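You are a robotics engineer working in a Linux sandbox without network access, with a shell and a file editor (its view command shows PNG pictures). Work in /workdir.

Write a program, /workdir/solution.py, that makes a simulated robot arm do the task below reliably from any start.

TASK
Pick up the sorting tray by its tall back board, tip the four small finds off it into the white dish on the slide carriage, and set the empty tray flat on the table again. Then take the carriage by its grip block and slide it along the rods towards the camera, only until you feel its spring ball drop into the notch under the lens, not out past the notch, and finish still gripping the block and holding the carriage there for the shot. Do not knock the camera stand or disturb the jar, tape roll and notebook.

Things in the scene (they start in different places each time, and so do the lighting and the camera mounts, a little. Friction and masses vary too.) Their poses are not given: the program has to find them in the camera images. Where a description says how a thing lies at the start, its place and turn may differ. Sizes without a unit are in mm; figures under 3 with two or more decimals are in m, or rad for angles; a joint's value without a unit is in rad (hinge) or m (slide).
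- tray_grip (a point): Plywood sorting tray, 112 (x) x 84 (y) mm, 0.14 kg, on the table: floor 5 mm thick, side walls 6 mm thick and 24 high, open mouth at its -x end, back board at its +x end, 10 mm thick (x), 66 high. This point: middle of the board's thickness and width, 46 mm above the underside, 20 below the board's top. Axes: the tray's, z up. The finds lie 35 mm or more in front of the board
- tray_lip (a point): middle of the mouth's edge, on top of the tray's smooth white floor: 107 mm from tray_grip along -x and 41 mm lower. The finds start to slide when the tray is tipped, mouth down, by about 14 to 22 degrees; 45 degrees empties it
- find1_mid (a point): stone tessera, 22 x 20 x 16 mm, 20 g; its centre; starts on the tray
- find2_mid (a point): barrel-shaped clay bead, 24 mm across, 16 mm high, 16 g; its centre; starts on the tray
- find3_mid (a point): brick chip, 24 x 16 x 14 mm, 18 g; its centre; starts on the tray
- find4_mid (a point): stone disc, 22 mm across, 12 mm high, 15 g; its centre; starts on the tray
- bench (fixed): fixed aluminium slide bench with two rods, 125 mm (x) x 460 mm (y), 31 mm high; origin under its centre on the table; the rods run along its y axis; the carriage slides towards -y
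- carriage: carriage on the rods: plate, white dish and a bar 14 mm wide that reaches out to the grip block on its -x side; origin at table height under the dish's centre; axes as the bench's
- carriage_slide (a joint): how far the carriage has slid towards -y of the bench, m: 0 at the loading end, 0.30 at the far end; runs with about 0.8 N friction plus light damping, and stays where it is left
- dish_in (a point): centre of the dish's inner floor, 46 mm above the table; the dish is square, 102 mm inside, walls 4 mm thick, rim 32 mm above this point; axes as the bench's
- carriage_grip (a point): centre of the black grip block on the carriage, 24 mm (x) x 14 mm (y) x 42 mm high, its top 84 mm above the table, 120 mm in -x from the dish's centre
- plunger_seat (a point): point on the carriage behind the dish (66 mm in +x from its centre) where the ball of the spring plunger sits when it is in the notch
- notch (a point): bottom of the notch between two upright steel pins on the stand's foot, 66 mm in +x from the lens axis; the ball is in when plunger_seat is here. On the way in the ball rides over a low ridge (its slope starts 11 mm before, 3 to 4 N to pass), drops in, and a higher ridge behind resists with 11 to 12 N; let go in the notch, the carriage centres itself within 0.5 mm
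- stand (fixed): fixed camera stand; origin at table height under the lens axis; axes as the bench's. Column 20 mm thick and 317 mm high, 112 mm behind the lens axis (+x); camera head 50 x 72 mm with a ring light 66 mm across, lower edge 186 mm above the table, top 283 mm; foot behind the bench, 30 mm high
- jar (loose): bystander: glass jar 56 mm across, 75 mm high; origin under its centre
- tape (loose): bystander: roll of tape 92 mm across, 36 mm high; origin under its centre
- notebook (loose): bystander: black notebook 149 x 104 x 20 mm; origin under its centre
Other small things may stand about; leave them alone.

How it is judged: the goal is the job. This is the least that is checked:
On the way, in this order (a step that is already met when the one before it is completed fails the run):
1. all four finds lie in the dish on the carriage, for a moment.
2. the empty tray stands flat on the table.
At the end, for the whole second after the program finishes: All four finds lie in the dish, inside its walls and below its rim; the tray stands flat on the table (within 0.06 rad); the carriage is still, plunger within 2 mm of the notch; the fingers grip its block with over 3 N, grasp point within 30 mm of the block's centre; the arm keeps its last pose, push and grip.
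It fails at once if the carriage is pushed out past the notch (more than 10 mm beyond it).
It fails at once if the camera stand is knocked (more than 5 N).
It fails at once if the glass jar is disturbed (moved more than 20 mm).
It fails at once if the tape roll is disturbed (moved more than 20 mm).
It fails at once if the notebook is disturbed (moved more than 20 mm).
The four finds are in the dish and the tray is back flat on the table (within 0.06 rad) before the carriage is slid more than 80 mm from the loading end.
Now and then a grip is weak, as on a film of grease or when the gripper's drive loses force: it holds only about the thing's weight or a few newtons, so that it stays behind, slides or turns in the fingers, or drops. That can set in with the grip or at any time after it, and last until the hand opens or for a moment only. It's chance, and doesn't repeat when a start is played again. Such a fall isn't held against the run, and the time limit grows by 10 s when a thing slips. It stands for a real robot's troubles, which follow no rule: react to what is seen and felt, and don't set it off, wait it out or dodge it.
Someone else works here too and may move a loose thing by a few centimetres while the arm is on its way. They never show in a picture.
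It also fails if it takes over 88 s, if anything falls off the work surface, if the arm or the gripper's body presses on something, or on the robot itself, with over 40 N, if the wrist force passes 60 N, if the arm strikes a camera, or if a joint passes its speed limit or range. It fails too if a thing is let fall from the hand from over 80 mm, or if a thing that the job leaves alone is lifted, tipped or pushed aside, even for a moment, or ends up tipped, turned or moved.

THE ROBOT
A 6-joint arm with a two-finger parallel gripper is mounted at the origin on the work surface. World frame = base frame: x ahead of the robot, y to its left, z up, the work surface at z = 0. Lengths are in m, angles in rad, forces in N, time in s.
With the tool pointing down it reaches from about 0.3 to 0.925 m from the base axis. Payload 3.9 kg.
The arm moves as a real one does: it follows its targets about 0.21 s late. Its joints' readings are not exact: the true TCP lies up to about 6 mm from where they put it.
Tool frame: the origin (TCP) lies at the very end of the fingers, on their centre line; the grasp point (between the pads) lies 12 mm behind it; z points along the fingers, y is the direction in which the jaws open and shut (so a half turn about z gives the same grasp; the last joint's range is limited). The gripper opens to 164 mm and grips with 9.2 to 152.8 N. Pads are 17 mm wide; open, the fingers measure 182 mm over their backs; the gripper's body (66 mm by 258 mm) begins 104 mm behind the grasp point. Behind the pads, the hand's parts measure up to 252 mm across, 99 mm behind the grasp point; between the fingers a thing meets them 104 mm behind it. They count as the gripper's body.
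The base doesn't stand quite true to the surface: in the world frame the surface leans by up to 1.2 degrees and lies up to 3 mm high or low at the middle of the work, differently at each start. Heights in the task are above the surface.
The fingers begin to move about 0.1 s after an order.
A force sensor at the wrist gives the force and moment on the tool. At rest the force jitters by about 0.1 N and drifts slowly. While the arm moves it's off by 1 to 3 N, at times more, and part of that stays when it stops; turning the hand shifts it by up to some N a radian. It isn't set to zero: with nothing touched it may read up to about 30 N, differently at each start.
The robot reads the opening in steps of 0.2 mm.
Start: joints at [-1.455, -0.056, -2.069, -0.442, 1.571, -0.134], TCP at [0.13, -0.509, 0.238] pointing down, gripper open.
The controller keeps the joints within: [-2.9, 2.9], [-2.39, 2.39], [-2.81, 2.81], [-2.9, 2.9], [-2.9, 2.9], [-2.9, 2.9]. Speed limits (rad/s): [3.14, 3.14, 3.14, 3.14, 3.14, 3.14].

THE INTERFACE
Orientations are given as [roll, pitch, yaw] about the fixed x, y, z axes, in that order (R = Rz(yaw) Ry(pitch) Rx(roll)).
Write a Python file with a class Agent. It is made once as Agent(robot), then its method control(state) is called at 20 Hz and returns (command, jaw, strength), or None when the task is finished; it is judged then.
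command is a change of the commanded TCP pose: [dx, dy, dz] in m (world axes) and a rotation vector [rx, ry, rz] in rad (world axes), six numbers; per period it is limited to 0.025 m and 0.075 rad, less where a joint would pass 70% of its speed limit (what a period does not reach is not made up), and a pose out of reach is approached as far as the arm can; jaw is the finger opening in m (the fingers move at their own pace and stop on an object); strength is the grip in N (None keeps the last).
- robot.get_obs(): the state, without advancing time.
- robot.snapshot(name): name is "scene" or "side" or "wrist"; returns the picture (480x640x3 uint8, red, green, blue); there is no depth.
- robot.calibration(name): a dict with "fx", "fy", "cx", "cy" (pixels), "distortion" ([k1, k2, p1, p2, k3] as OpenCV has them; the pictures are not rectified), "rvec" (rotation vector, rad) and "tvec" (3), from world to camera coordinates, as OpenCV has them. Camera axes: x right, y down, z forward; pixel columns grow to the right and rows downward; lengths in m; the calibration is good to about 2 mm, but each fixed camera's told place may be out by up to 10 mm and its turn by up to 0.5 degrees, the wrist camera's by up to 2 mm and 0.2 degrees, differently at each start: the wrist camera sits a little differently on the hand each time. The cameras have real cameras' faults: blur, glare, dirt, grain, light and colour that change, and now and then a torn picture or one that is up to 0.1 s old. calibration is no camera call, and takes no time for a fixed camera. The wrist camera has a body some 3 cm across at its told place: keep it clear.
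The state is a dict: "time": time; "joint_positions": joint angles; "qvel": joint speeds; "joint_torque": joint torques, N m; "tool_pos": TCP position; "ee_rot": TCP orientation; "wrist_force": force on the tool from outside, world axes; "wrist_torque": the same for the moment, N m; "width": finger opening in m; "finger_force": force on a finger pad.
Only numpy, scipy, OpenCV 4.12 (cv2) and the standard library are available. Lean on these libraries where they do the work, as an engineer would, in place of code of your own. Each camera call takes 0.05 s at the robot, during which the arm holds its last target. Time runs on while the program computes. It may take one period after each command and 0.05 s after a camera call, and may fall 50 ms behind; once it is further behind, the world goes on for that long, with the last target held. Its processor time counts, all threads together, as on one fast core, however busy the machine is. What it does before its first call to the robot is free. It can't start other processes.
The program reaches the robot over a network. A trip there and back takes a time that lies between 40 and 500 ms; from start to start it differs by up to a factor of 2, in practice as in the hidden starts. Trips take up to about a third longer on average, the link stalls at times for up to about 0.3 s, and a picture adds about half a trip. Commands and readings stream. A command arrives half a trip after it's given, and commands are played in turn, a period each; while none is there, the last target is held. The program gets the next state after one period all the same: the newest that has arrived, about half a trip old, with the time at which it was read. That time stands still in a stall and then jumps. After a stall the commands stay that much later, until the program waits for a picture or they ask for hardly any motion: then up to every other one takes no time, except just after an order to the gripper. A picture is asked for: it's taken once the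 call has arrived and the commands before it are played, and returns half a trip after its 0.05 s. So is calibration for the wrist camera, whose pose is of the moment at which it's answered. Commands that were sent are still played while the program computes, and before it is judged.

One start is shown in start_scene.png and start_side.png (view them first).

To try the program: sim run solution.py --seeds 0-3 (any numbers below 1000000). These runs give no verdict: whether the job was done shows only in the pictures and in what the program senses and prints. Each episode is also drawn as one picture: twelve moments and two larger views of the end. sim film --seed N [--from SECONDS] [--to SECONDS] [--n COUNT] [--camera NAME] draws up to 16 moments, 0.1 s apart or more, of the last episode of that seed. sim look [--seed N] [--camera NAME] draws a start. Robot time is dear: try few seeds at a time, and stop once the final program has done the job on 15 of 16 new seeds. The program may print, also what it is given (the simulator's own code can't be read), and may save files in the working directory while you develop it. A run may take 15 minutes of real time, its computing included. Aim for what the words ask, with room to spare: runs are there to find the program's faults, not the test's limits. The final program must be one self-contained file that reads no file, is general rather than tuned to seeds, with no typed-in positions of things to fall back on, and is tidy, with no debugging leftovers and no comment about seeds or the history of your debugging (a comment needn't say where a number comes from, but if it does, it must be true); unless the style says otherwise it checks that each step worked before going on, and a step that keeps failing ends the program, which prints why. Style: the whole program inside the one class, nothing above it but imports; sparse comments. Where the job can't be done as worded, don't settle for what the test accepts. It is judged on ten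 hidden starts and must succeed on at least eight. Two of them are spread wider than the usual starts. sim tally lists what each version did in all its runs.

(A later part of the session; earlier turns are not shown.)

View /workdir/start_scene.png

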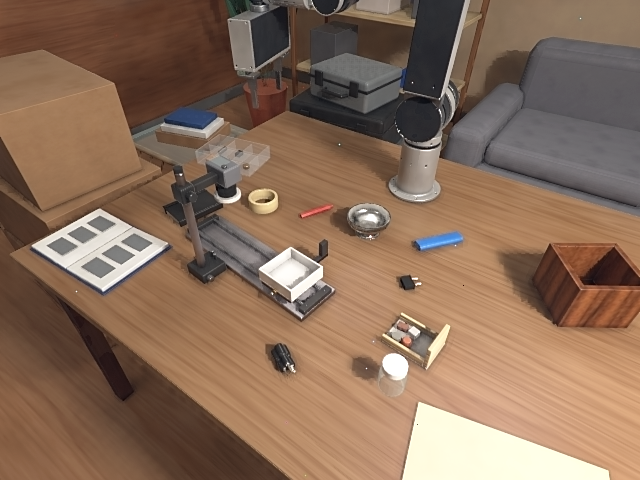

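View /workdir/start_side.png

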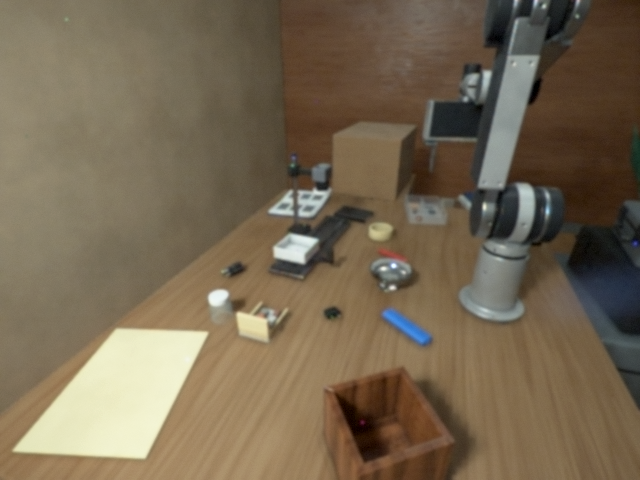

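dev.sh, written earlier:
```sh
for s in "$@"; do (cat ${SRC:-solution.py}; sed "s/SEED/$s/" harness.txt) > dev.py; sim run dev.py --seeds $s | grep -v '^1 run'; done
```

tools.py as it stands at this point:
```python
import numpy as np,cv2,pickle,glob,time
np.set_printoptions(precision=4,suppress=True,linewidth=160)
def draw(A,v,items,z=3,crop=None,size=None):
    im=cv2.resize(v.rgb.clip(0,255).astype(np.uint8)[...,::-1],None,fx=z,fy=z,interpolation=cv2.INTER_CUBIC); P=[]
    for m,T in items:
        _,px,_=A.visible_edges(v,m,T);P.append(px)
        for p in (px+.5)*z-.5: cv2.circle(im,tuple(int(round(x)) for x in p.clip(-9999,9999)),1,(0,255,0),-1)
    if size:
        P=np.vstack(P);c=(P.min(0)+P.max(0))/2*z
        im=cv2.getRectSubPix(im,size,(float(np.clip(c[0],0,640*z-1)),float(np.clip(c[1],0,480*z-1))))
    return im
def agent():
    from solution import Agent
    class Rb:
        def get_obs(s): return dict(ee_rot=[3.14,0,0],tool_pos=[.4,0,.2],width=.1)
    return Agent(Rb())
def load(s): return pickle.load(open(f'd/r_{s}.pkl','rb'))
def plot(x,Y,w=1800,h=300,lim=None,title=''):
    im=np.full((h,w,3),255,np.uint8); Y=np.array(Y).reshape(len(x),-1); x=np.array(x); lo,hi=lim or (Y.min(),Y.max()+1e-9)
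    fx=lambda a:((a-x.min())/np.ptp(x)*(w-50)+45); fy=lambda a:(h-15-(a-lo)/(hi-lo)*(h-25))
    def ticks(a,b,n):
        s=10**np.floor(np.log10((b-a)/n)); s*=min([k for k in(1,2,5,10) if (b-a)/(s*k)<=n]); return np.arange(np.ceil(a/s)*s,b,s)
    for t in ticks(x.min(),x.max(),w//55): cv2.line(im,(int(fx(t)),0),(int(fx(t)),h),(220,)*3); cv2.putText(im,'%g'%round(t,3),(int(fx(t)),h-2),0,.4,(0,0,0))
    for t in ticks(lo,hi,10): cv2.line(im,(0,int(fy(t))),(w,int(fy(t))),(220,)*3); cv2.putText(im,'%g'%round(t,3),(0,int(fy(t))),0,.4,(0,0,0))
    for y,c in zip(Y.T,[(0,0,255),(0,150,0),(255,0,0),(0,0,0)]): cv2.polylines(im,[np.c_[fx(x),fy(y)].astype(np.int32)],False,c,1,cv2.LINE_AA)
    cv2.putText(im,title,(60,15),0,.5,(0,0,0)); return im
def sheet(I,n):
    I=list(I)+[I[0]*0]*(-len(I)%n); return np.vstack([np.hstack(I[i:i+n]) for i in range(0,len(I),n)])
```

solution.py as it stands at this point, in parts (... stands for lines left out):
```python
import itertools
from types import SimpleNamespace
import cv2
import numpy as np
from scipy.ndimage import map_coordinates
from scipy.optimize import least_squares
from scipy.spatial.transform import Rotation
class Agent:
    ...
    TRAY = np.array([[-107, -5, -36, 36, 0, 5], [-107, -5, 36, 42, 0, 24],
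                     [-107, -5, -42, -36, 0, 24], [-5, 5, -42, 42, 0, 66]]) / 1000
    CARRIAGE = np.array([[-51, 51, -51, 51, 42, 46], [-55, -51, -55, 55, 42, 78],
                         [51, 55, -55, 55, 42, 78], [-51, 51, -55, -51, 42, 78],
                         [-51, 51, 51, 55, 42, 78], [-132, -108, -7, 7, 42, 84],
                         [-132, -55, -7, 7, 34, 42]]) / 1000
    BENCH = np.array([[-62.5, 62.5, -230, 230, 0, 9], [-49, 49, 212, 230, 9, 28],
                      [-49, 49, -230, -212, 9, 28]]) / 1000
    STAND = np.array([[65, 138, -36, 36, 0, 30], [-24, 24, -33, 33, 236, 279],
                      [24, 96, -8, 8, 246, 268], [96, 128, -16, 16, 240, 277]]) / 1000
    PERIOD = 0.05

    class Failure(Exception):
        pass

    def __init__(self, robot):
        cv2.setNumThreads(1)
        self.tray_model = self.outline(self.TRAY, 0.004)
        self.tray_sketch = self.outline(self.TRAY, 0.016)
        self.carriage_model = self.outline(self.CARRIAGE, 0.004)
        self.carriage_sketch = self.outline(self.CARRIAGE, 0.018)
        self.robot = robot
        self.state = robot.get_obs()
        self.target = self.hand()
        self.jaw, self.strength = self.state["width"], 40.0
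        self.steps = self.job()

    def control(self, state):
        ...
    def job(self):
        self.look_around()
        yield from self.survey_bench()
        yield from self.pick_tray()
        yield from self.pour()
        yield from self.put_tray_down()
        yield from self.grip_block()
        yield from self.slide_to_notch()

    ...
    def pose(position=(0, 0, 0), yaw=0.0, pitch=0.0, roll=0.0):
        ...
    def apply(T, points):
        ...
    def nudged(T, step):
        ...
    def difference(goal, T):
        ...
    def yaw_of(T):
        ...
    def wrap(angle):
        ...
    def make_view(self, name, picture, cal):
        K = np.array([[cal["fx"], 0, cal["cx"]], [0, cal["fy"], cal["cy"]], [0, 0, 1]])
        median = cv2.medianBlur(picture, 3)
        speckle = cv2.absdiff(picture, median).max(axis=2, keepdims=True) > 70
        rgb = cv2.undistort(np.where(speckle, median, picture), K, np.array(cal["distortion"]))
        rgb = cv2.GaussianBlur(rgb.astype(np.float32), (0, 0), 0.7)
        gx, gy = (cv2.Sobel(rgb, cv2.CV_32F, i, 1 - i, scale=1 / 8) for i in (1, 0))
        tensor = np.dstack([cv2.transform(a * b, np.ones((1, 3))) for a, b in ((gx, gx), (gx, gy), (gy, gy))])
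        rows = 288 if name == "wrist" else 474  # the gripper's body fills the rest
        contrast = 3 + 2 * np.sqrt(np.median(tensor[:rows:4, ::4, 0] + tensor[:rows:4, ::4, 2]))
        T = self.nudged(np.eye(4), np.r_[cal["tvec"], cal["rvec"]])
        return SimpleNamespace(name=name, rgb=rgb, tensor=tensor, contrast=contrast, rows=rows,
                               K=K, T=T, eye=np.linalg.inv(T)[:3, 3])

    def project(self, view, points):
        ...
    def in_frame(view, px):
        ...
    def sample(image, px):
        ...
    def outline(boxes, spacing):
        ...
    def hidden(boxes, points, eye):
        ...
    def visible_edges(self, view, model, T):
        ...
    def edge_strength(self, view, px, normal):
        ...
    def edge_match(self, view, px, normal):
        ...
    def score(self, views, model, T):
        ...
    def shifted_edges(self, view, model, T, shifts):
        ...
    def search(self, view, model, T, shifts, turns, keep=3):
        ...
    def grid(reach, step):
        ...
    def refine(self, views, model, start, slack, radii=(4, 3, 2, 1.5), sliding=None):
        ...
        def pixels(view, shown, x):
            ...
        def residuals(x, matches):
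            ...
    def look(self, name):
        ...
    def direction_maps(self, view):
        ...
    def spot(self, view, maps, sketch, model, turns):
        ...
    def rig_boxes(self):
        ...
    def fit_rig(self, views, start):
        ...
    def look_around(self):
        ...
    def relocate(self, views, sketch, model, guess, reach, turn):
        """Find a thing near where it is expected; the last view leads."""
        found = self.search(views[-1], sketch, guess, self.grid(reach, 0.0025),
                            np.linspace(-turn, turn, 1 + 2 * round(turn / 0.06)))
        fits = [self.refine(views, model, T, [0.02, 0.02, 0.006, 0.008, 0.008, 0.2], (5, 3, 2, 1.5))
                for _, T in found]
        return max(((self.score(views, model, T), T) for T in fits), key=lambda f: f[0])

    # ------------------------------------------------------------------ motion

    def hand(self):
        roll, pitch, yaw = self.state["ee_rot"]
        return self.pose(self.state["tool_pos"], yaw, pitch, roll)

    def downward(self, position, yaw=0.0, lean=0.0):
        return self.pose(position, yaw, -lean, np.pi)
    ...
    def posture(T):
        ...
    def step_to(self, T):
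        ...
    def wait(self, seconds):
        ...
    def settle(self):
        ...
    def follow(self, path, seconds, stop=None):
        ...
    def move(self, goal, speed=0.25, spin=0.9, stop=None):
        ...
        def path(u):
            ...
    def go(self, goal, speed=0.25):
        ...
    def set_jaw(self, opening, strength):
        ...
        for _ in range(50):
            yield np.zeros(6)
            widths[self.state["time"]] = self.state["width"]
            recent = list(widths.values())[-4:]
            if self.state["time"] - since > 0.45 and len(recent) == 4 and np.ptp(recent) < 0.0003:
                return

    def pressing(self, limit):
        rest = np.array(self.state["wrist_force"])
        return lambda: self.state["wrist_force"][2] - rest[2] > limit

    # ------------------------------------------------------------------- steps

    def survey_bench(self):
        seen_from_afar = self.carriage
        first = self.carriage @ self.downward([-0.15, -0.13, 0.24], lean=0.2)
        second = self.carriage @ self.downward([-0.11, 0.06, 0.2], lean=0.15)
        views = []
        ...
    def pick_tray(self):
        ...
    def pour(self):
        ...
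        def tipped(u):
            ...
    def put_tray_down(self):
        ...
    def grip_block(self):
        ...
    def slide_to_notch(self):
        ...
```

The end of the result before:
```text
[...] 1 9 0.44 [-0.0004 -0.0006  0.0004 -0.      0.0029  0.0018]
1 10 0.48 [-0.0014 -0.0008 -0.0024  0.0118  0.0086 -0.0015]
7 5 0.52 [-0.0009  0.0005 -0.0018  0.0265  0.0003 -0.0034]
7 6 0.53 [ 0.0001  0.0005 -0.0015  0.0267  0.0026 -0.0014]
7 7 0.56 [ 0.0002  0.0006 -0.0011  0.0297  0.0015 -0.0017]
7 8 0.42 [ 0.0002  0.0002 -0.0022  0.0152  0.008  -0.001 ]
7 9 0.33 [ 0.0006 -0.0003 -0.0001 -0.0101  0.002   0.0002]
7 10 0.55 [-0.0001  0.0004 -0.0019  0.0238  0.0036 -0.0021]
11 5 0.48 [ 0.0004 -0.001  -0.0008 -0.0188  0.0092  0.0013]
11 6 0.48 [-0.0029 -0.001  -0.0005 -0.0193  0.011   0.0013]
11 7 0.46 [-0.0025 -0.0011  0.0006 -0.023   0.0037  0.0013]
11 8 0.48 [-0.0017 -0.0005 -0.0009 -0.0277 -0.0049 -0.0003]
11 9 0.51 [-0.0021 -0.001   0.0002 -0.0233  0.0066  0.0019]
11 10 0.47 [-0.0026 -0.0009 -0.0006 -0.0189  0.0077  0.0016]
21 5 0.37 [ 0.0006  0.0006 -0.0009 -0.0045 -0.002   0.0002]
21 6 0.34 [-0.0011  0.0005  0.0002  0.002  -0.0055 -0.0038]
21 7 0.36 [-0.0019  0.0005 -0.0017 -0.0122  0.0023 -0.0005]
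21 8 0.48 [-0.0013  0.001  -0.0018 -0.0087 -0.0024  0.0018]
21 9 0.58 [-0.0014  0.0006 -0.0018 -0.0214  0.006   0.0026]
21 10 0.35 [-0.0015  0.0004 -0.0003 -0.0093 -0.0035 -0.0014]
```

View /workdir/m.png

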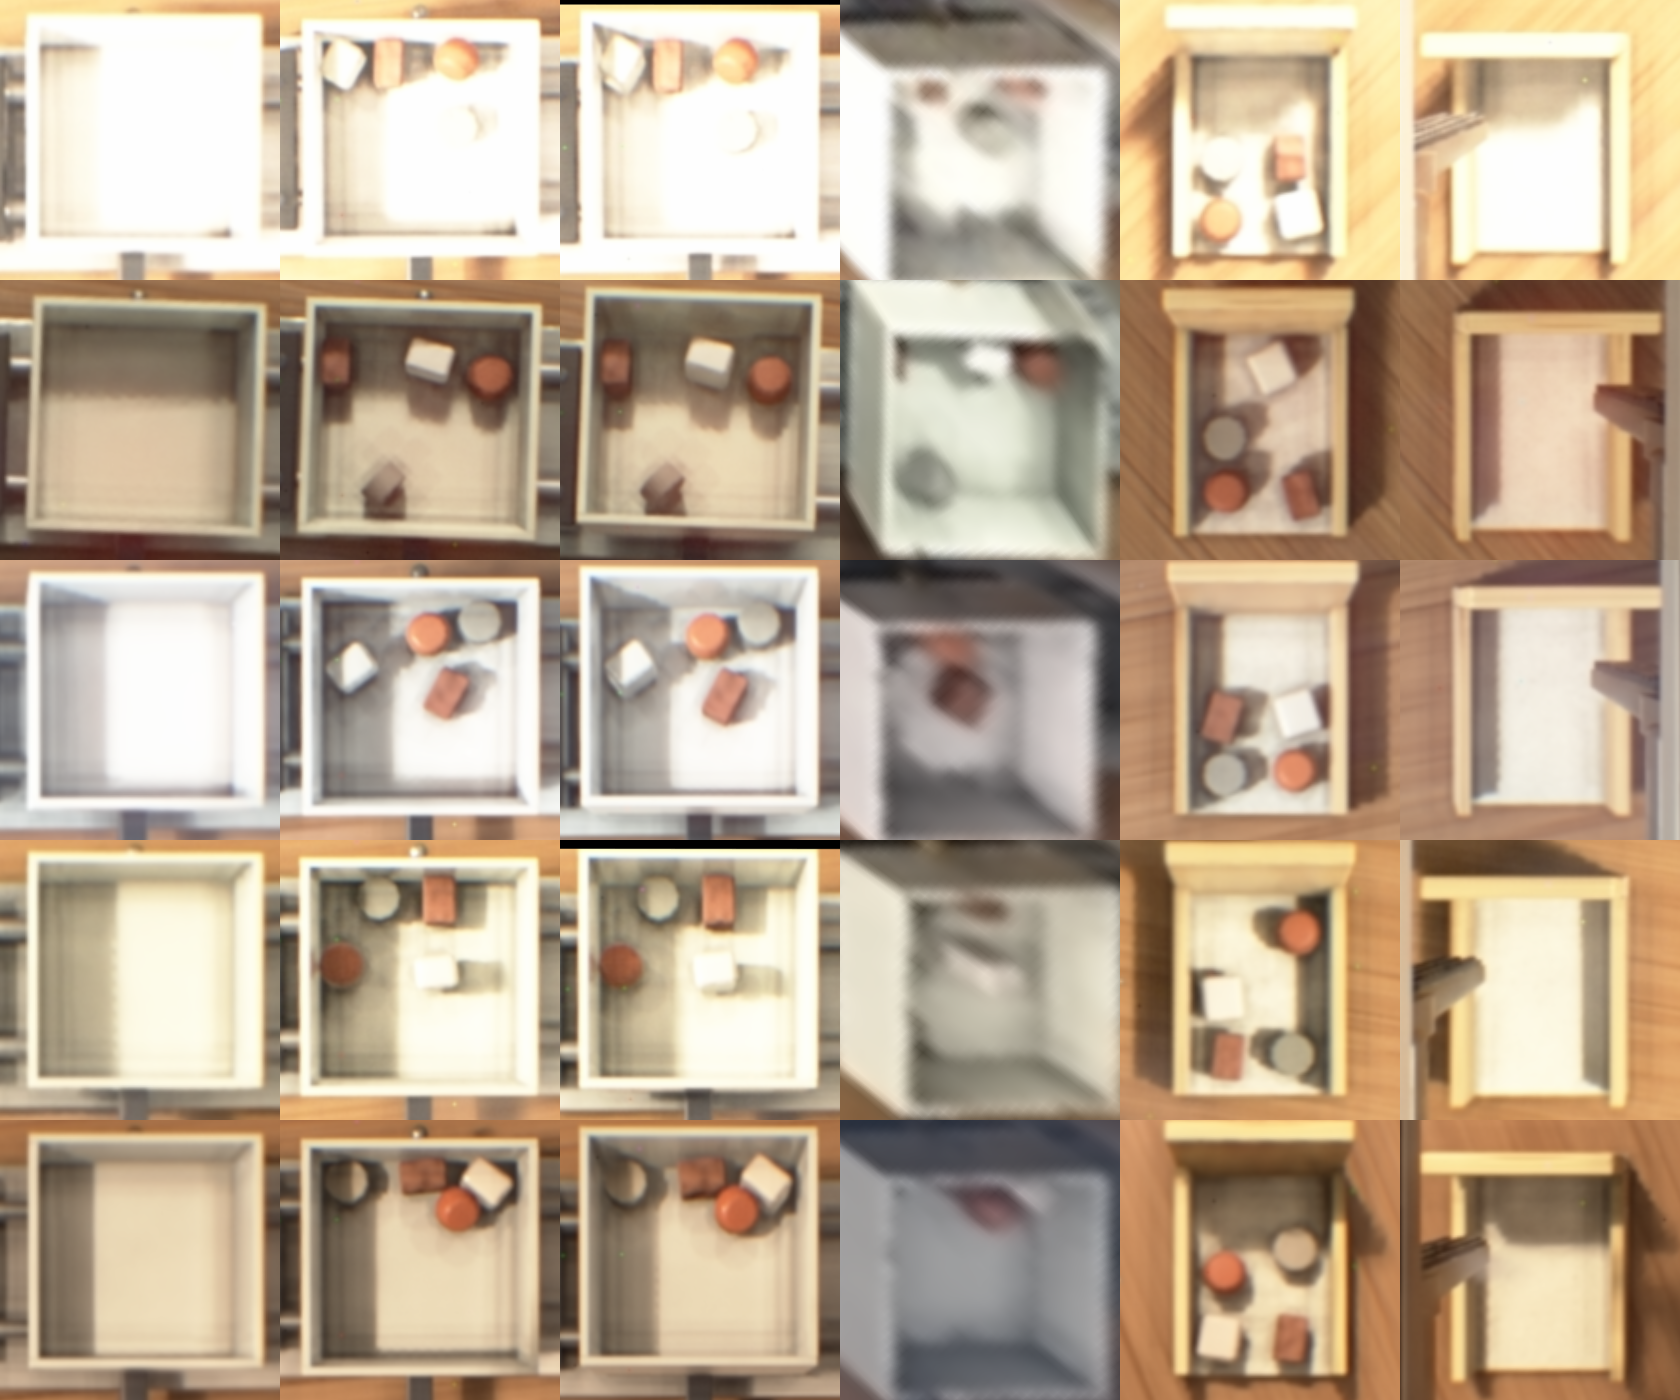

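```bash
cd /workdir; python3 - <<'E'
s=open('solution.py').read()
s=s.replace('''    # ------------------------------------------------------------------ motion
''','''    def lumps(self, view, T, half):
        """Find-sized closed outlines in a rectangle of T's xy plane: (clearness, position), best first."""
        x, y = np.meshgrid(*(np.arange(-h - 0.015, h + 0.015, 0.001) for h in half))
        plane = self.apply(T, np.dstack([x, y, np.zeros_like(x)]))
        flat = self.sample(view.rgb, self.project(view, plane))
        gx, gy = (cv2.Sobel(flat, cv2.CV_32F, i, 1 - i, scale=1 / 8) for i in (1, 0))
        sides = []
        for angle in np.arange(8) * np.pi / 8:
            c, s = float(np.cos(angle)), float(np.sin(angle))
            across, along = (np.linalg.norm(g, axis=2) for g in (c * gx + s * gy, c * gy - s * gx))
            edge = np.maximum(across - 0.7 * along, 0)
            edge /= edge + 4
            for sign in (-1, 1):
                sides.append(np.max([np.roll(edge, (round(sign * r * s), round(sign * r * c)), (0, 1))
                                     for r in range(7, 14)], axis=0))
        clearness = cv2.GaussianBlur(np.sort(sides, axis=0)[:12].mean(axis=0), (0, 0), 1)
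        clearness *= (np.abs(x) < half[0]) & (np.abs(y) < half[1])
        found = []
        while clearness.max() > 0.1:
            peak = np.unravel_index(clearness.argmax(), clearness.shape)
            found.append((clearness[peak], plane[peak]))
            clearness[np.hypot(x - x[peak], y - y[peak]) < 0.017] = 0
        return found

    # ------------------------------------------------------------------ motion
''')
open('solution.py','w').write(s)
E
cat > t6.py <<'E'
from tools import *
A=agent(); I=[]
def ortho(v,T,half,r=70):
    y,x=np.meshgrid(np.arange(r,-r,-.4),np.arange(r,-r,-.4)); p=np.dstack([x,y,x*0])/1000
    im=A.sample(v.rgb,A.project(v,A.apply(T,p))).astype(np.uint8)[...,::-1].copy()
    for c,q in A.lumps(v,T,half):
        q=A.apply(np.linalg.inv(T),q)*1000; u=(int((r-q[1])*2.5),int((r-q[0])*2.5)); cv2.circle(im,u,2,(255,0,0),-1); cv2.putText(im,'%d'%(c*100),u,0,.55,(255,0,0),2)
    return im
for s in (0,1,7,11,21):
    P=load(s)[0]; V=[A.make_view(*p[:3]) for p in P]; d=P[-1][4]; D=d['carriage']@A.pose([0,0,.058]); T=d['tray']@A.pose([-.058,0,.017])
    I+=[ortho(V[i],D,(.045,.045)) for i in (2,12,13)]+[ortho(V[i],T,(.045,.028)) for i in (3,11)]
cv2.imwrite('m.png',sheet(I,5))
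E
python3 t6.py
```

View /workdir/m.png

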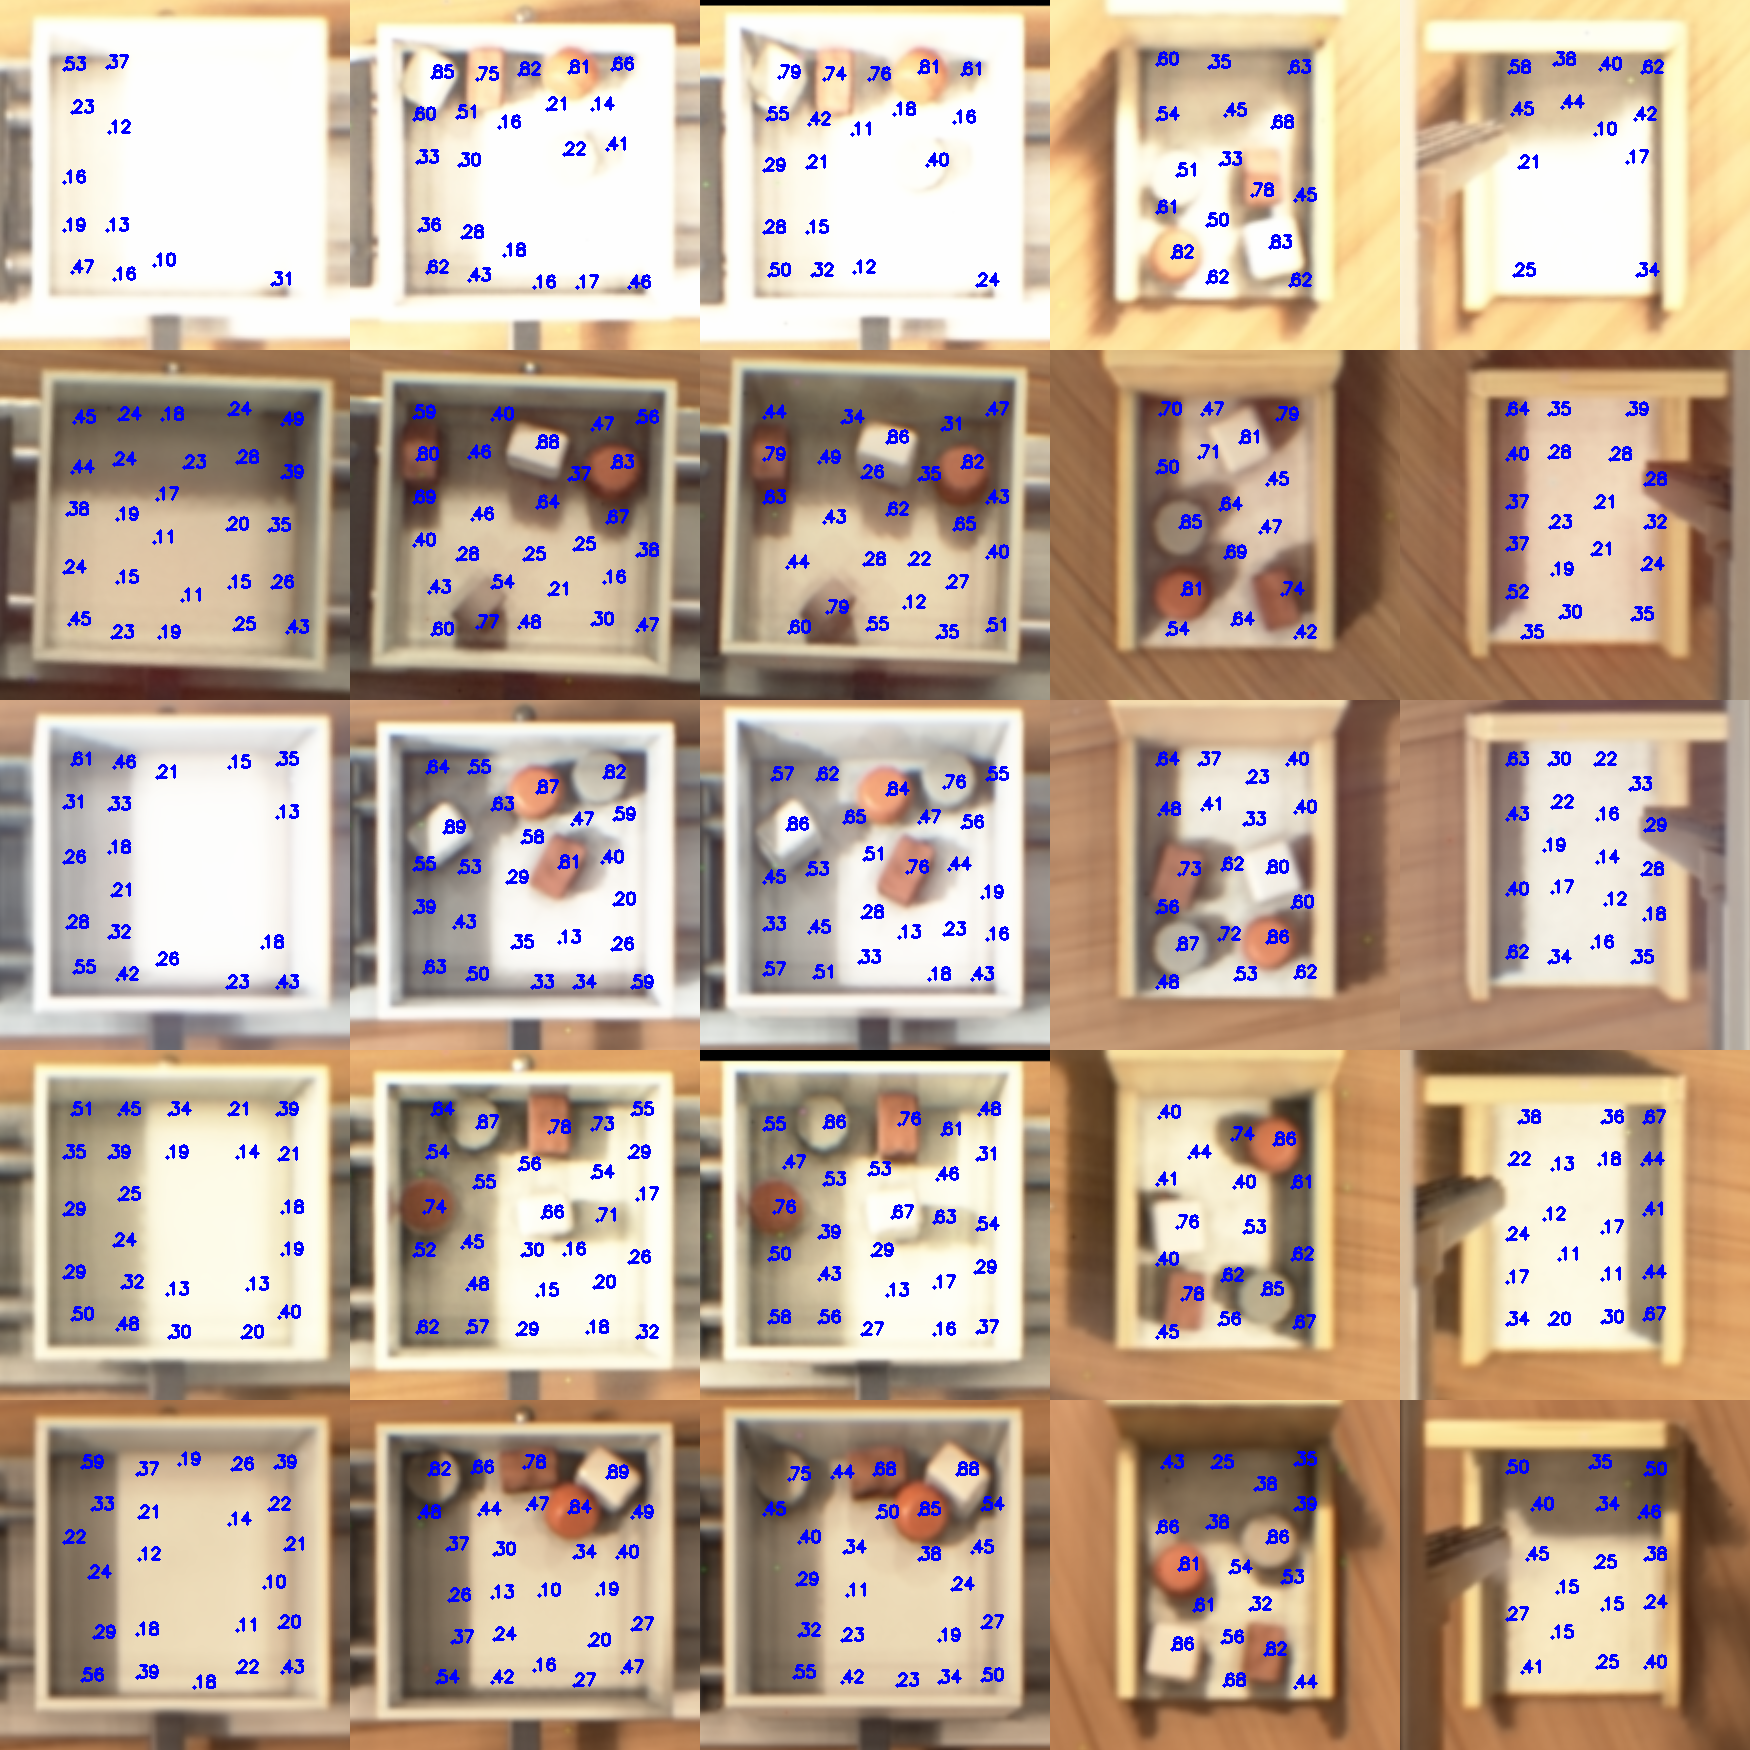

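```bash
cd /workdir; python3 - <<'E'
s=open('solution.py').read()
s=s[:s.index("    # ------------------------------------------------------------------- steps")]
s=s.replace('''    PERIOD = 0.05

    class Failure(Exception):
        pass
''','''    PERIOD = 0.05
    OPEN = 0.044
    CARRY_HEIGHT = 0.103
    RIDGE_TO_NOTCH = 0.011
    SEEN = 0.25  # least edge score at which a model counts as found

    class Failure(Exception):
        pass

    class Slip(Exception):
        pass
''').replace('''        self.robot = robot
''','''        self.scene_error = np.eye(4)
        self.robot = robot
''').replace('''        yield from self.pick_tray()
        yield from self.pour()
        yield from self.put_tray_down()
''','''        yield from self.empty_tray()
        yield from self.check_dish()
''').replace('''np.r_[cal["tvec"], cal["rvec"]])
''','''np.r_[cal["tvec"], cal["rvec"]])
        if name == "scene":
            T = T @ self.scene_error
''').replace("> 0.25:\n                break","> self.SEEN:\n                break").replace("while clearness.max() > 0.1:","while clearness.max() > 0.65:")
s+='''    # ------------------------------------------------------------------- bench

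    def survey_bench(self):
        from_afar, offsets = self.carriage, self.offsets
        self.dish_lookout = from_afar @ self.downward([-0.12, 0.06, 0.2], lean=0.15)
        for _ in range(3):
            views = []
            for goal in (from_afar @ self.downward([-0.16, -0.12, 0.24], lean=0.2), self.dish_lookout):
                self.jaw = self.OPEN
                yield from self.go(goal)
                views.append(self.look("wrist"))
            self.offsets = offsets
            self.fit_rig(views, self.relocate(views, self.carriage_sketch, self.carriage_model,
                                              from_afar, 0.045, 0)[1])
            rig = self.outline(self.rig_boxes(), 0.006)
            self.note('rig', [self.score([view], rig, self.carriage) for view in views], self.carriage[:3, 3], self.carriage[:3, 2], offsets, self.offsets)
            if min(self.score([view], rig, self.carriage) for view in views) > 0.8 * self.SEEN:
                self.scene_error = from_afar @ np.linalg.inv(self.carriage)
                self.tray = self.on_table(self.tray)
                return
        raise self.Failure("the wrist camera cannot make out the bench")

    def on_table(self, T):
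        local = np.linalg.inv(self.carriage) @ T
        return self.carriage @ self.pose([*local[:2, 3], 0], self.yaw_of(local))

    def track_carriage(self, view):
        """Follow the carriage if it has moved along its rods."""
        shifts = np.outer(np.arange(-0.06, 0.06, 0.0005), self.carriage[:3, 1])
        _, T = self.search(view, self.carriage_model, self.carriage, shifts, [0])[0]
        now, before = (self.score([view], self.carriage_model, pose) for pose in (T, self.carriage))
        self.note('track', now, before, (np.linalg.inv(self.carriage) @ T)[1, 3])
        if now > max(self.SEEN, before + 0.08):
            self.offsets = self.offsets - (np.linalg.inv(self.carriage) @ T)[1, 3]
            self.carriage = T

    # -------------------------------------------------------------------- tray

    def empty_tray(self):
        poured = False
        for attempt in range(7):
            view = yield from self.view_tray()
            if poured and self.tray_is_empty(view) and self.tray_is_flat(view):
                return
            if attempt == 6 or not (yield from self.grip_tray(view)):
                continue
            try:
                yield from self.lift_tray()
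                if not (poured and self.tray_is_empty(view)):
                    yield from self.bring_to_dish()
                    poured = True
                    yield from self.pour()
            except self.Slip as slip:
                print(f"The tray {slip}; taking it again")
            yield from self.put_tray_down()
        raise self.Failure("could not empty the tray and stand it flat")

    def grasp_side(self):
        return min((-1, 1), key=lambda side: abs(self.posture(self.tray @ self.board_grasp(side)).twist))

    def board_grasp(self, side):
        return self.downward([0, 0, 0.032], side * np.pi / 2)

    def find_tray(self, view):
        return self.relocate([view], self.tray_sketch, self.tray_model, self.tray, 0.075, 0.42)

    def view_tray(self):
        for _ in range(4):
            side = self.grasp_side()
            yield from self.go(self.on_table(self.tray)
                               @ self.downward([-0.08, -side * 0.06, 0.17], side * np.pi / 2))
            for _ in range(2):
                view = self.look("wrist")
                score, T = self.find_tray(view)
                self.note('tray', score, T[:3, 3], self.difference(T, self.tray))
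                if score > 0.33:
                    self.tray = T
                    return view
            yield from self.seek_lost_tray()
        raise self.Failure("cannot find the tray")

    def seek_lost_tray(self):
        view = self.look("scene")
        score, T = self.spot(view, self.direction_maps(view), self.tray_sketch, self.tray_model,
                             np.linspace(0, 2 * np.pi, 48, endpoint=False))
        if score > self.SEEN:
            self.tray = self.on_table(T)
        yield from self.wait(0.1)

    def tray_is_empty(self, view):
        lumps = self.lumps(view, self.tray @ self.pose([-0.058, 0, 0.017]), (0.045, 0.028))
        self.note('on tray', [c for c, _ in lumps])
        return all(clearness < 0.73 for clearness, _ in lumps)

    def tray_is_flat(self, view):
        T = self.refine([view], self.tray_model, self.tray, [0.01, 0.01, 0.01, 0.04, 0.04, 0.05])
        self.note('flat', np.arccos(T[:3, 2] @ self.carriage[:3, 2]))
        return T[:3, 2] @ self.carriage[:3, 2] > np.cos(0.06)

    def tray_stayed(self):
        """A wrist picture that shows the tray where it was, or None if it has been moved."""
        for _ in range(2):
            view = self.look("wrist")
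            score, T = self.relocate([view], self.tray_sketch, self.tray_model, self.tray, 0.05, 0.12)
            change = self.difference(T, self.tray)
            self.note('stayed', score, change)
            if score > 0.8 * self.SEEN and np.linalg.norm(change[:2]) < 0.005 and abs(change[5]) < 0.05:
                return view
        return None

    def grip_tray(self, overview):
        self.grasp = self.board_grasp(self.grasp_side())
        above = self.tray @ self.pose([0, 0, 0.05]) @ self.grasp
        yield from self.go(above)
        closeup = self.tray_stayed()
        if closeup:
            self.tray = self.refine([overview, closeup], self.tray_model, self.tray,
                                    [0.01, 0.01, 0.006, 0.005, 0.005, 0.05])
            reached = yield from self.lower(self.tray @ self.grasp, 0.035, 7)
            if reached and self.tray_stayed():
                yield from self.set_jaw(0, 70)
                self.note('grip', self.state["width"], self.state["finger_force"])
                if not self.grip_failing():
                    return True
                yield from self.set_jaw(self.OPEN, 40)
        yield from self.move(self.nudged(above, [0, 0, 0.03]), 0.12)
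        return False

    def tray_gone(self):
        return self.state["width"] < 0.006

    def grip_failing(self):
        return abs(self.state["width"] - 0.01) > 0.002 or self.state["finger_force"] < 0.3 * self.strength

    def measure_grasp(self):
        """The hand's pose in the tray's frame if the wrist camera shows that it has changed, else None."""
        for _ in range(2):
            view = self.look("wrist")
            held = self.hand() @ np.linalg.inv(self.grasp)
            guesses = [held @ self.pose([0, 0, 0.044 - drop], 0, pitch, roll) @ self.pose([0, 0, -0.044])
                       for drop, pitch, roll in itertools.product(
                           np.arange(0, 0.03, 0.005), (0, -0.08), np.arange(-0.3, 0.31, 0.06))]
            guess = max(guesses, key=lambda T: self.score([view], self.tray_sketch, T))
            fits = [self.refine([view], self.tray_model, T, [0.003, 0.003, 0.006, 0.02, 0.02, 0.02])
                    for T in (held, guess)]
            scores = [self.score([view], self.tray_model, T) for T in fits]
            T = fits[int(scores[1] > scores[0] + 0.06)]
            change = self.difference(T, held)
            self.note('held', scores, change)
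            if np.linalg.norm(change[:3]) < 0.007 and np.linalg.norm(change[3:]) < 0.08:
                return None
        return np.linalg.inv(T) @ self.hand()

    def carry(self, motion):
        """Make a motion that stops if the grip fails, then check how the tray sits in the fingers."""
        finished = yield from motion
        yield from self.settle()
        if self.tray_gone():
            raise self.Slip("left the fingers")
        if not finished or self.grip_failing():
            raise self.Slip("is held too weakly")
        grasp = self.measure_grasp()
        if grasp is not None:
            self.grasp = grasp
            raise self.Slip("shifted in the fingers")

    def lift_tray(self):
        gripped = self.target
        for height, speed in ((0.02, 0.04), (self.CARRY_HEIGHT, 0.1)):
            yield from self.carry(self.move(self.nudged(gripped, [0, 0, height]), speed, stop=self.grip_failing))

    def tipped(self, u):
        """Hand pose with the lip over the dish, from level (0) to fully tipped (1)."""
        height = np.interp(u, [0, 0.3], [self.CARRY_HEIGHT, 0.084])
        lip = self.carriage @ self.pose([-0.016 - 0.014 * u, 0, height], np.pi, -0.85 * u)
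        return lip @ self.pose([0.107, 0, 0]) @ self.grasp

    def bring_to_dish(self):
        yield from self.carry(self.move(self.tipped(0), 0.15, 0.9, self.grip_failing))
        self.track_carriage(self.look("scene"))
        yield from self.move(self.tipped(0), 0.05)

    def pour(self):
        if (yield from self.follow(self.tipped, 3.2, self.grip_failing)):
            yield from self.wait(0.3)
        if self.tray_gone():
            raise self.Slip("left the fingers")
        tilt = np.arccos(-self.target[:3, 2] @ self.carriage[:3, 2].clip(-1, 1)) / 0.85
        yield from self.carry(self.follow(lambda u: self.tipped(tilt * (1 - u)), 1.4, self.tray_gone))

    def put_tray_down(self):
        height = (self.target @ np.linalg.inv(self.grasp))[2, 3] - self.tray[2, 3]
        if not self.tray_gone():
            self.strength = 120
            yield from self.move(self.nudged(self.tray @ self.grasp, [0, 0, height]), 0.17, 1.0, self.tray_gone)
        if not self.tray_gone() and height > 0.04:
            yield from self.move(self.nudged(self.tray @ self.grasp, [0, 0, 0.04]), 0.1, stop=self.tray_gone)
        yield from self.settle()
        if not self.tray_gone():
            grasp = self.measure_grasp()
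            self.grasp = self.grasp if grasp is None else grasp
            down = self.tray @ self.grasp
            self.strength = 20
            if (yield from self.lower(self.nudged(down, [0, 0, 0.007]), 0.035, 6, self.tray_gone)):
                yield from self.lower(self.nudged(down, [0, 0, -0.006]), 0.005, 3.5, self.tray_gone)
        yield from self.set_jaw(self.OPEN, 40)
        yield from self.move(self.nudged(self.target, [0, 0, max(0.13 - self.target[2, 3], 0.03)]), 0.15)

    # ------------------------------------------------------------------- finds

    def check_dish(self):
        yield from self.go(self.dish_lookout)
        view = self.look("wrist")
        self.track_carriage(view)
        self.note('dish', [c for c, _ in self.lumps(view, self.carriage @ self.pose([0, 0, 0.058]), (0.044, 0.044))])

    # ---------------------------------------------------------------- carriage

    def block_grasp(self):
        """Lean the hand away from the stand, for the wrist camera's sake, as far as the elbow allows."""
        for lean in np.linspace(0.2, 0.04, 9):
            grasp = self.downward([-0.121, -0.001, 0.071], lean=lean) @ self.pose([0, 0, 0.012])
            if min(self.posture(self.carriage @ self.pose([0, y, 0]) @ grasp).span
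                   for y in np.linspace(0, self.offsets[1], 6)) > 0.17:
                break
        return self.carriage @ grasp

    def block_held(self):
        return abs(self.state["width"] - 0.014) < 0.0015 and self.state["finger_force"] > 7

    def grip_block(self):
        for _ in range(4):
            yield from self.go(self.nudged(self.block_grasp(), [0, 0, 0.045]))
            self.track_carriage(self.look("wrist"))
            yield from self.move(self.nudged(self.block_grasp(), [0, 0, 0.038]))
            if (yield from self.lower(self.block_grasp(), 0.035, 7)):
                self.free_force = yield from self.wait(0.15)
                yield from self.set_jaw(0, 14)
                if self.block_held():
                    return
                yield from self.set_jaw(self.OPEN, 40)
        raise self.Failure("could not grip the carriage's block")

    def regrip_block(self):
        print("The grip on the block is weak; taking it again")
        for _ in range(3):
            yield from self.set_jaw(0.03, 14)
            yield from self.set_jaw(0, 14)
            if self.block_held():
                return
        raise self.Failure("lost the grip on the carriage's block")

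    def travel(self, T):
        return (self.slide_start - T[:3, 3]) @ self.carriage[:3, 1]

    def load(self):
        return (self.state["wrist_force"] - self.free_force) @ self.carriage[:3, :3]

    def push(self, speed):
        """One period along the rods, giving way to sideways force."""
        if not self.block_held():
            yield from self.regrip_block()
        step = 5e-6 * self.load()
        step[1] = -speed * self.PERIOD
        read_at = self.state["time"]
        yield self.step_to(self.nudged(self.target, self.carriage[:3, :3] @ step))
        while abs(speed) < 0.01 and self.state["time"] == read_at:  # never feel the way on stale readings
            yield np.zeros(6)

    def slide_to_notch(self):
        self.slide_start = self.target[:3, 3]
        expected = -self.offsets[1] - 0.003
        self.dbg = (self.state["time"], self.carriage[:3, :3], self.slide_start, expected, self.free_force)
        speed = 0
        while (left := expected - 0.028 - self.travel(self.target)) > 0:
            speed = min(speed + 0.003, 0.05, 0.006 + 1.5 * left)
            yield from self.push(speed)

        resistances, ridge, dropped = [], None, False
        while True:
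            at, resistance = self.travel(self.hand()), self.load()[1]
            if ridge is None:
                resistances.append(resistance)
                running = np.median(resistances[-25:])
                if resistance > running + 2:
                    ridge = at
                elif at > expected + 0.004:
                    raise self.Failure("felt no ridge where the notch should be")
            elif not dropped:
                dropped = at > ridge + 0.004 and resistance < running - 0.8
            elif resistance > running:
                break
            if ridge is not None and at > ridge + self.RIDGE_TO_NOTCH + 0.0025:
                raise self.Failure("the ball did not drop into the notch")
            close = ridge is not None and self.travel(self.target) > ridge + 0.009
            yield from self.push(0.002 if close else 0.006)
        self.note('notch', at - expected, at - ridge, running)
        yield from self.hold_in_notch(at, running)

    def hold_in_notch(self, notch, running):
        calm = 0
        for _ in range(100):
            excess = self.load()[1] - running
            seated = abs(self.travel(self.hand()) - notch) < 0.0008
            calm = calm + 1 if seated and abs(excess) < 2 and self.block_held() else 0
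            if calm == 12:
                self.note('held', self.travel(self.hand()) - notch, self.load(), self.state["finger_force"])
                print("The carriage is held in the notch")
                return
            yield from self.push(np.clip(-2e-4 * excess, -0.002, 0.002))
        raise self.Failure("the carriage does not settle in the notch")
'''
a=s.index("    def pressing("); b=s.index("    # ------------------------------------------------------------------- bench")
s=s[:a]+'''    def lower(self, goal, speed, limit, stop=None):
        """Move down, stopping where the hand is pushed up by more than limit; True if goal was reached."""
        rest = self.state["wrist_force"][2]

        def blocked():
            return self.state["wrist_force"][2] - rest > limit or bool(stop and stop())

        if (yield from self.move(goal, speed, stop=blocked)):
            if (yield from self.follow(lambda u: goal, 0.4, blocked)):
                return True
        yield self.step_to(self.nudged(self.target, [0, 0, self.hand()[2, 3] - self.target[2, 3]]))
        yield from self.settle()
        return False

'''+s[b:]
s=s.replace("np.arccos(-self.target[:3, 2] @ self.carriage[:3, 2].clip(-1, 1)) / 0.85","np.linalg.norm(self.difference(self.target, self.tipped(0))[3:]) / 0.85")
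open('solution.py','w').write(s)
t=open('tools.py').read().replace("def load(s): return pickle.load(open(f'd/r_{s}.pkl','rb'))",'''def load(s):
    f=open(f'd/r_{s}.pkl','rb'); P,L,D=[],[],None
    while True:
        try: r=pickle.load(f)
        except Exception: return P,L,D
        if r[0]=='p': P.append(r[1])
        elif r[0]=='l': L.append(r[1]); D=r[2]
        else: return r''')
open('tools.py','w').write(t)
E
cat > harness.txt <<'E'


import pickle, traceback
np.set_printoptions(precision=4, suppress=True, linewidth=150)
_Base = Agent
class Agent(_Base):
    def __init__(s, robot):
        s.f, s.dbg = open('d/r_SEED.pkl', 'wb', 0), None
        s.txt = open('d/n_SEED.txt', 'w', 1)
        super().__init__(robot)
    def note(s, k, *a): print('%.1f' % s.state['time'], k, *[np.round(np.array(x, float), 4) for x in a], file=s.txt)
    def make_view(s, name, picture, cal):
        pickle.dump(('p', (name, picture, cal, s.state, {k: np.copy(getattr(s, k)) for k in ('tray', 'carriage', 'offsets', 'grasp', 'scene_error') if hasattr(s, k)})), s.f)
        return super().make_view(name, picture, cal)
    def control(s, st):
        pickle.dump(('l', (st, s.target, s.jaw), s.dbg), s.f)
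        try: return super().control(st)
        except Exception: print(traceback.format_exc())
E
bash dev.sh 12 5 20 27; cat d/n_12.txt d/n_27.txt
```

```text
seed 12: ran (64.19 s, 3.09 s of it while the program computed)
  peaks (forces smoothed over 0.04 s; joint_speed as a share of its limit): {'wrist_N': 17.87, 'joint_speed': 0.54}
  printed:
    The tray is held too weakly; taking it again
    The carriage is held in the notch
seed 12 drawn, picture: /workdir/pics/film_12_12.png
seed 5: ran (53.67 s, 2.77 s of it while the program computed)
  peaks (forces smoothed over 0.04 s; joint_speed as a share of its limit): {'wrist_N': 23.84, 'joint_speed': 0.47}
  printed:
    The carriage is held in the notch
seed 5 drawn, picture: /workdir/pics/film_13_5.png
seed 20: ran (56.73 s, 2.65 s of it while the program computed)
  peaks (forces smoothed over 0.04 s; joint_speed as a share of its limit): {'wrist_N': 20.94, 'joint_speed': 0.47}
  printed:
    Giving up: the carriage does not settle in the notch
seed 20 drawn, picture: /workdir/pics/film_14_20.png
seed 27: ran (50.58 s, 2.96 s of it while the program computed)
  peaks (forces smoothed over 0.04 s; joint_speed as a share of its limit): {'wrist_N': 18.04, 'joint_speed': 0.52}
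  printed:
    The carriage is held in the notch
seed 27 drawn, picture: /workdir/pics/film_15_27.png
6.2 rig [0.4705 0.4752] [0.6013 0.0872 0.0069] [-0.0093  0.0163  0.9998] [-0.1357 -0.2221] [-0.1333 -0.2234]
7.9 tray 0.5945 [0.6072 0.3227 0.0052] [-0.0043 -0.0046  0.0021 -0.0008 -0.002   0.0099]
9.4 stayed 0.5796 [-0.0005 -0.0001 -0.0012  0.0026  0.0002  0.0032]
11.6 stayed 0.5005 [-0.0005 -0.0003 -0.001  -0.0006 -0.0011 -0.0022]
12.4 grip 0.0096 69.9669
13.4 held [0.4992 0.5098] [-0.0001 -0.0001 -0.0023 -0.0022 -0.0052 -0.0032]
18.5 tray 0.5896 [0.6071 0.3225 0.006 ] [ 0.     -0.0001  0.0011 -0.0004 -0.0016 -0.0008]
20.1 stayed 0.5533 [-0.0001  0.     -0.002   0.0029  0.001   0.0015]
22.2 stayed 0.519 [-0.0002 -0.0003 -0.0005 -0.0014 -0.0017 -0.0028]
23.1 grip 0.0096 69.9735
24.0 held [0.5355 0.5106] [-0.0004 -0.0004 -0.0003 -0.0059 -0.0078 -0.0002]
25.5 held [0.5233 0.5163] [-0.0007 -0.0003 -0.0009 -0.0026 -0.0052  0.0013]
28.6 held [0.4738 0.4738] [ 0.0017 -0.0009 -0.0039  0.0071  0.0033 -0.0002]
28.6 track 0.4285 0.4245 -0.001
34.7 held [0.4831 0.4831] [ 0.0018 -0.0006 -0.0028  0.0049  0.0003 -0.0016]
38.1 held [0.5573 0.5573] [-0.0005 -0.0004 -0.001  -0.0066 -0.0059 -0.0007]
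44.5 tray 0.6009 [0.6066 0.3222 0.0061] [-0.0006 -0.0003  0.0014 -0.     -0.0014 -0.0009]
44.5 on tray []
44.5 flat 0.0102
46.2 track 0.519 0.519 0.0
46.2 dish [0.8523 0.771  0.7624 0.667 ]
47.7 track 0.498 0.498 0.0
60.9 notch 0.0031 0.0109 0.7622
62.7 held -0.0 [-7.965   1.4128  8.3637] 14.0037
6.6 rig [0.5018 0.4853] [0.6423 0.1269 0.0102] [-0.0112 -0.0105  0.9999] [-0.1518 -0.2159] [-0.1555 -0.2215]
8.5 tray 0.6339 [0.4085 0.181  0.0079] [-0.0049 -0.0104 -0.0004  0.0005  0.0016 -0.0125]
10.2 stayed 0.5622 [-0.0012 -0.0004  0.001   0.0045  0.0012 -0.0008]
12.3 stayed 0.4122 [-0.0004 -0.0004  0.0017  0.004   0.0022  0.0091]
13.2 grip 0.0096 69.9969
14.1 held [0.4796 0.4555] [-0.0017 -0.0017  0.0001  0.0005 -0.0042 -0.0005]
15.6 held [0.4747 0.4547] [-0.0017 -0.0014 -0.0009  0.0037 -0.0028  0.0015]
17.2 held [0.3802 0.392 ] [-0.0016 -0.0003 -0.0025 -0.0153 -0.0094 -0.0018]
17.2 track 0.384 0.3816 -0.0015
23.2 held [0.3669 0.3679] [-0.0018 -0.     -0.0034 -0.0109 -0.0116 -0.0006]
25.5 held [0.433 0.421] [-0.0016 -0.0017 -0.0009 -0.0031 -0.0056 -0.0018]
31.8 tray 0.5679 [0.4072 0.1798 0.0085] [-0.0007 -0.0011  0.0021 -0.0008  0.0026 -0.003 ]
31.8 on tray [0.704]
31.8 flat 0.0296
33.7 track 0.6096 0.6068 0.0005
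33.7 dish [0.8661 0.8406 0.7943 0.7833 0.7496 0.7184]
35.2 track 0.5699 0.5699 0.0
47.5 notch -0.0022 0.0109 0.9277
49.2 held 0.0 [-11.1901   1.9458   7.0353] 14.0118
```

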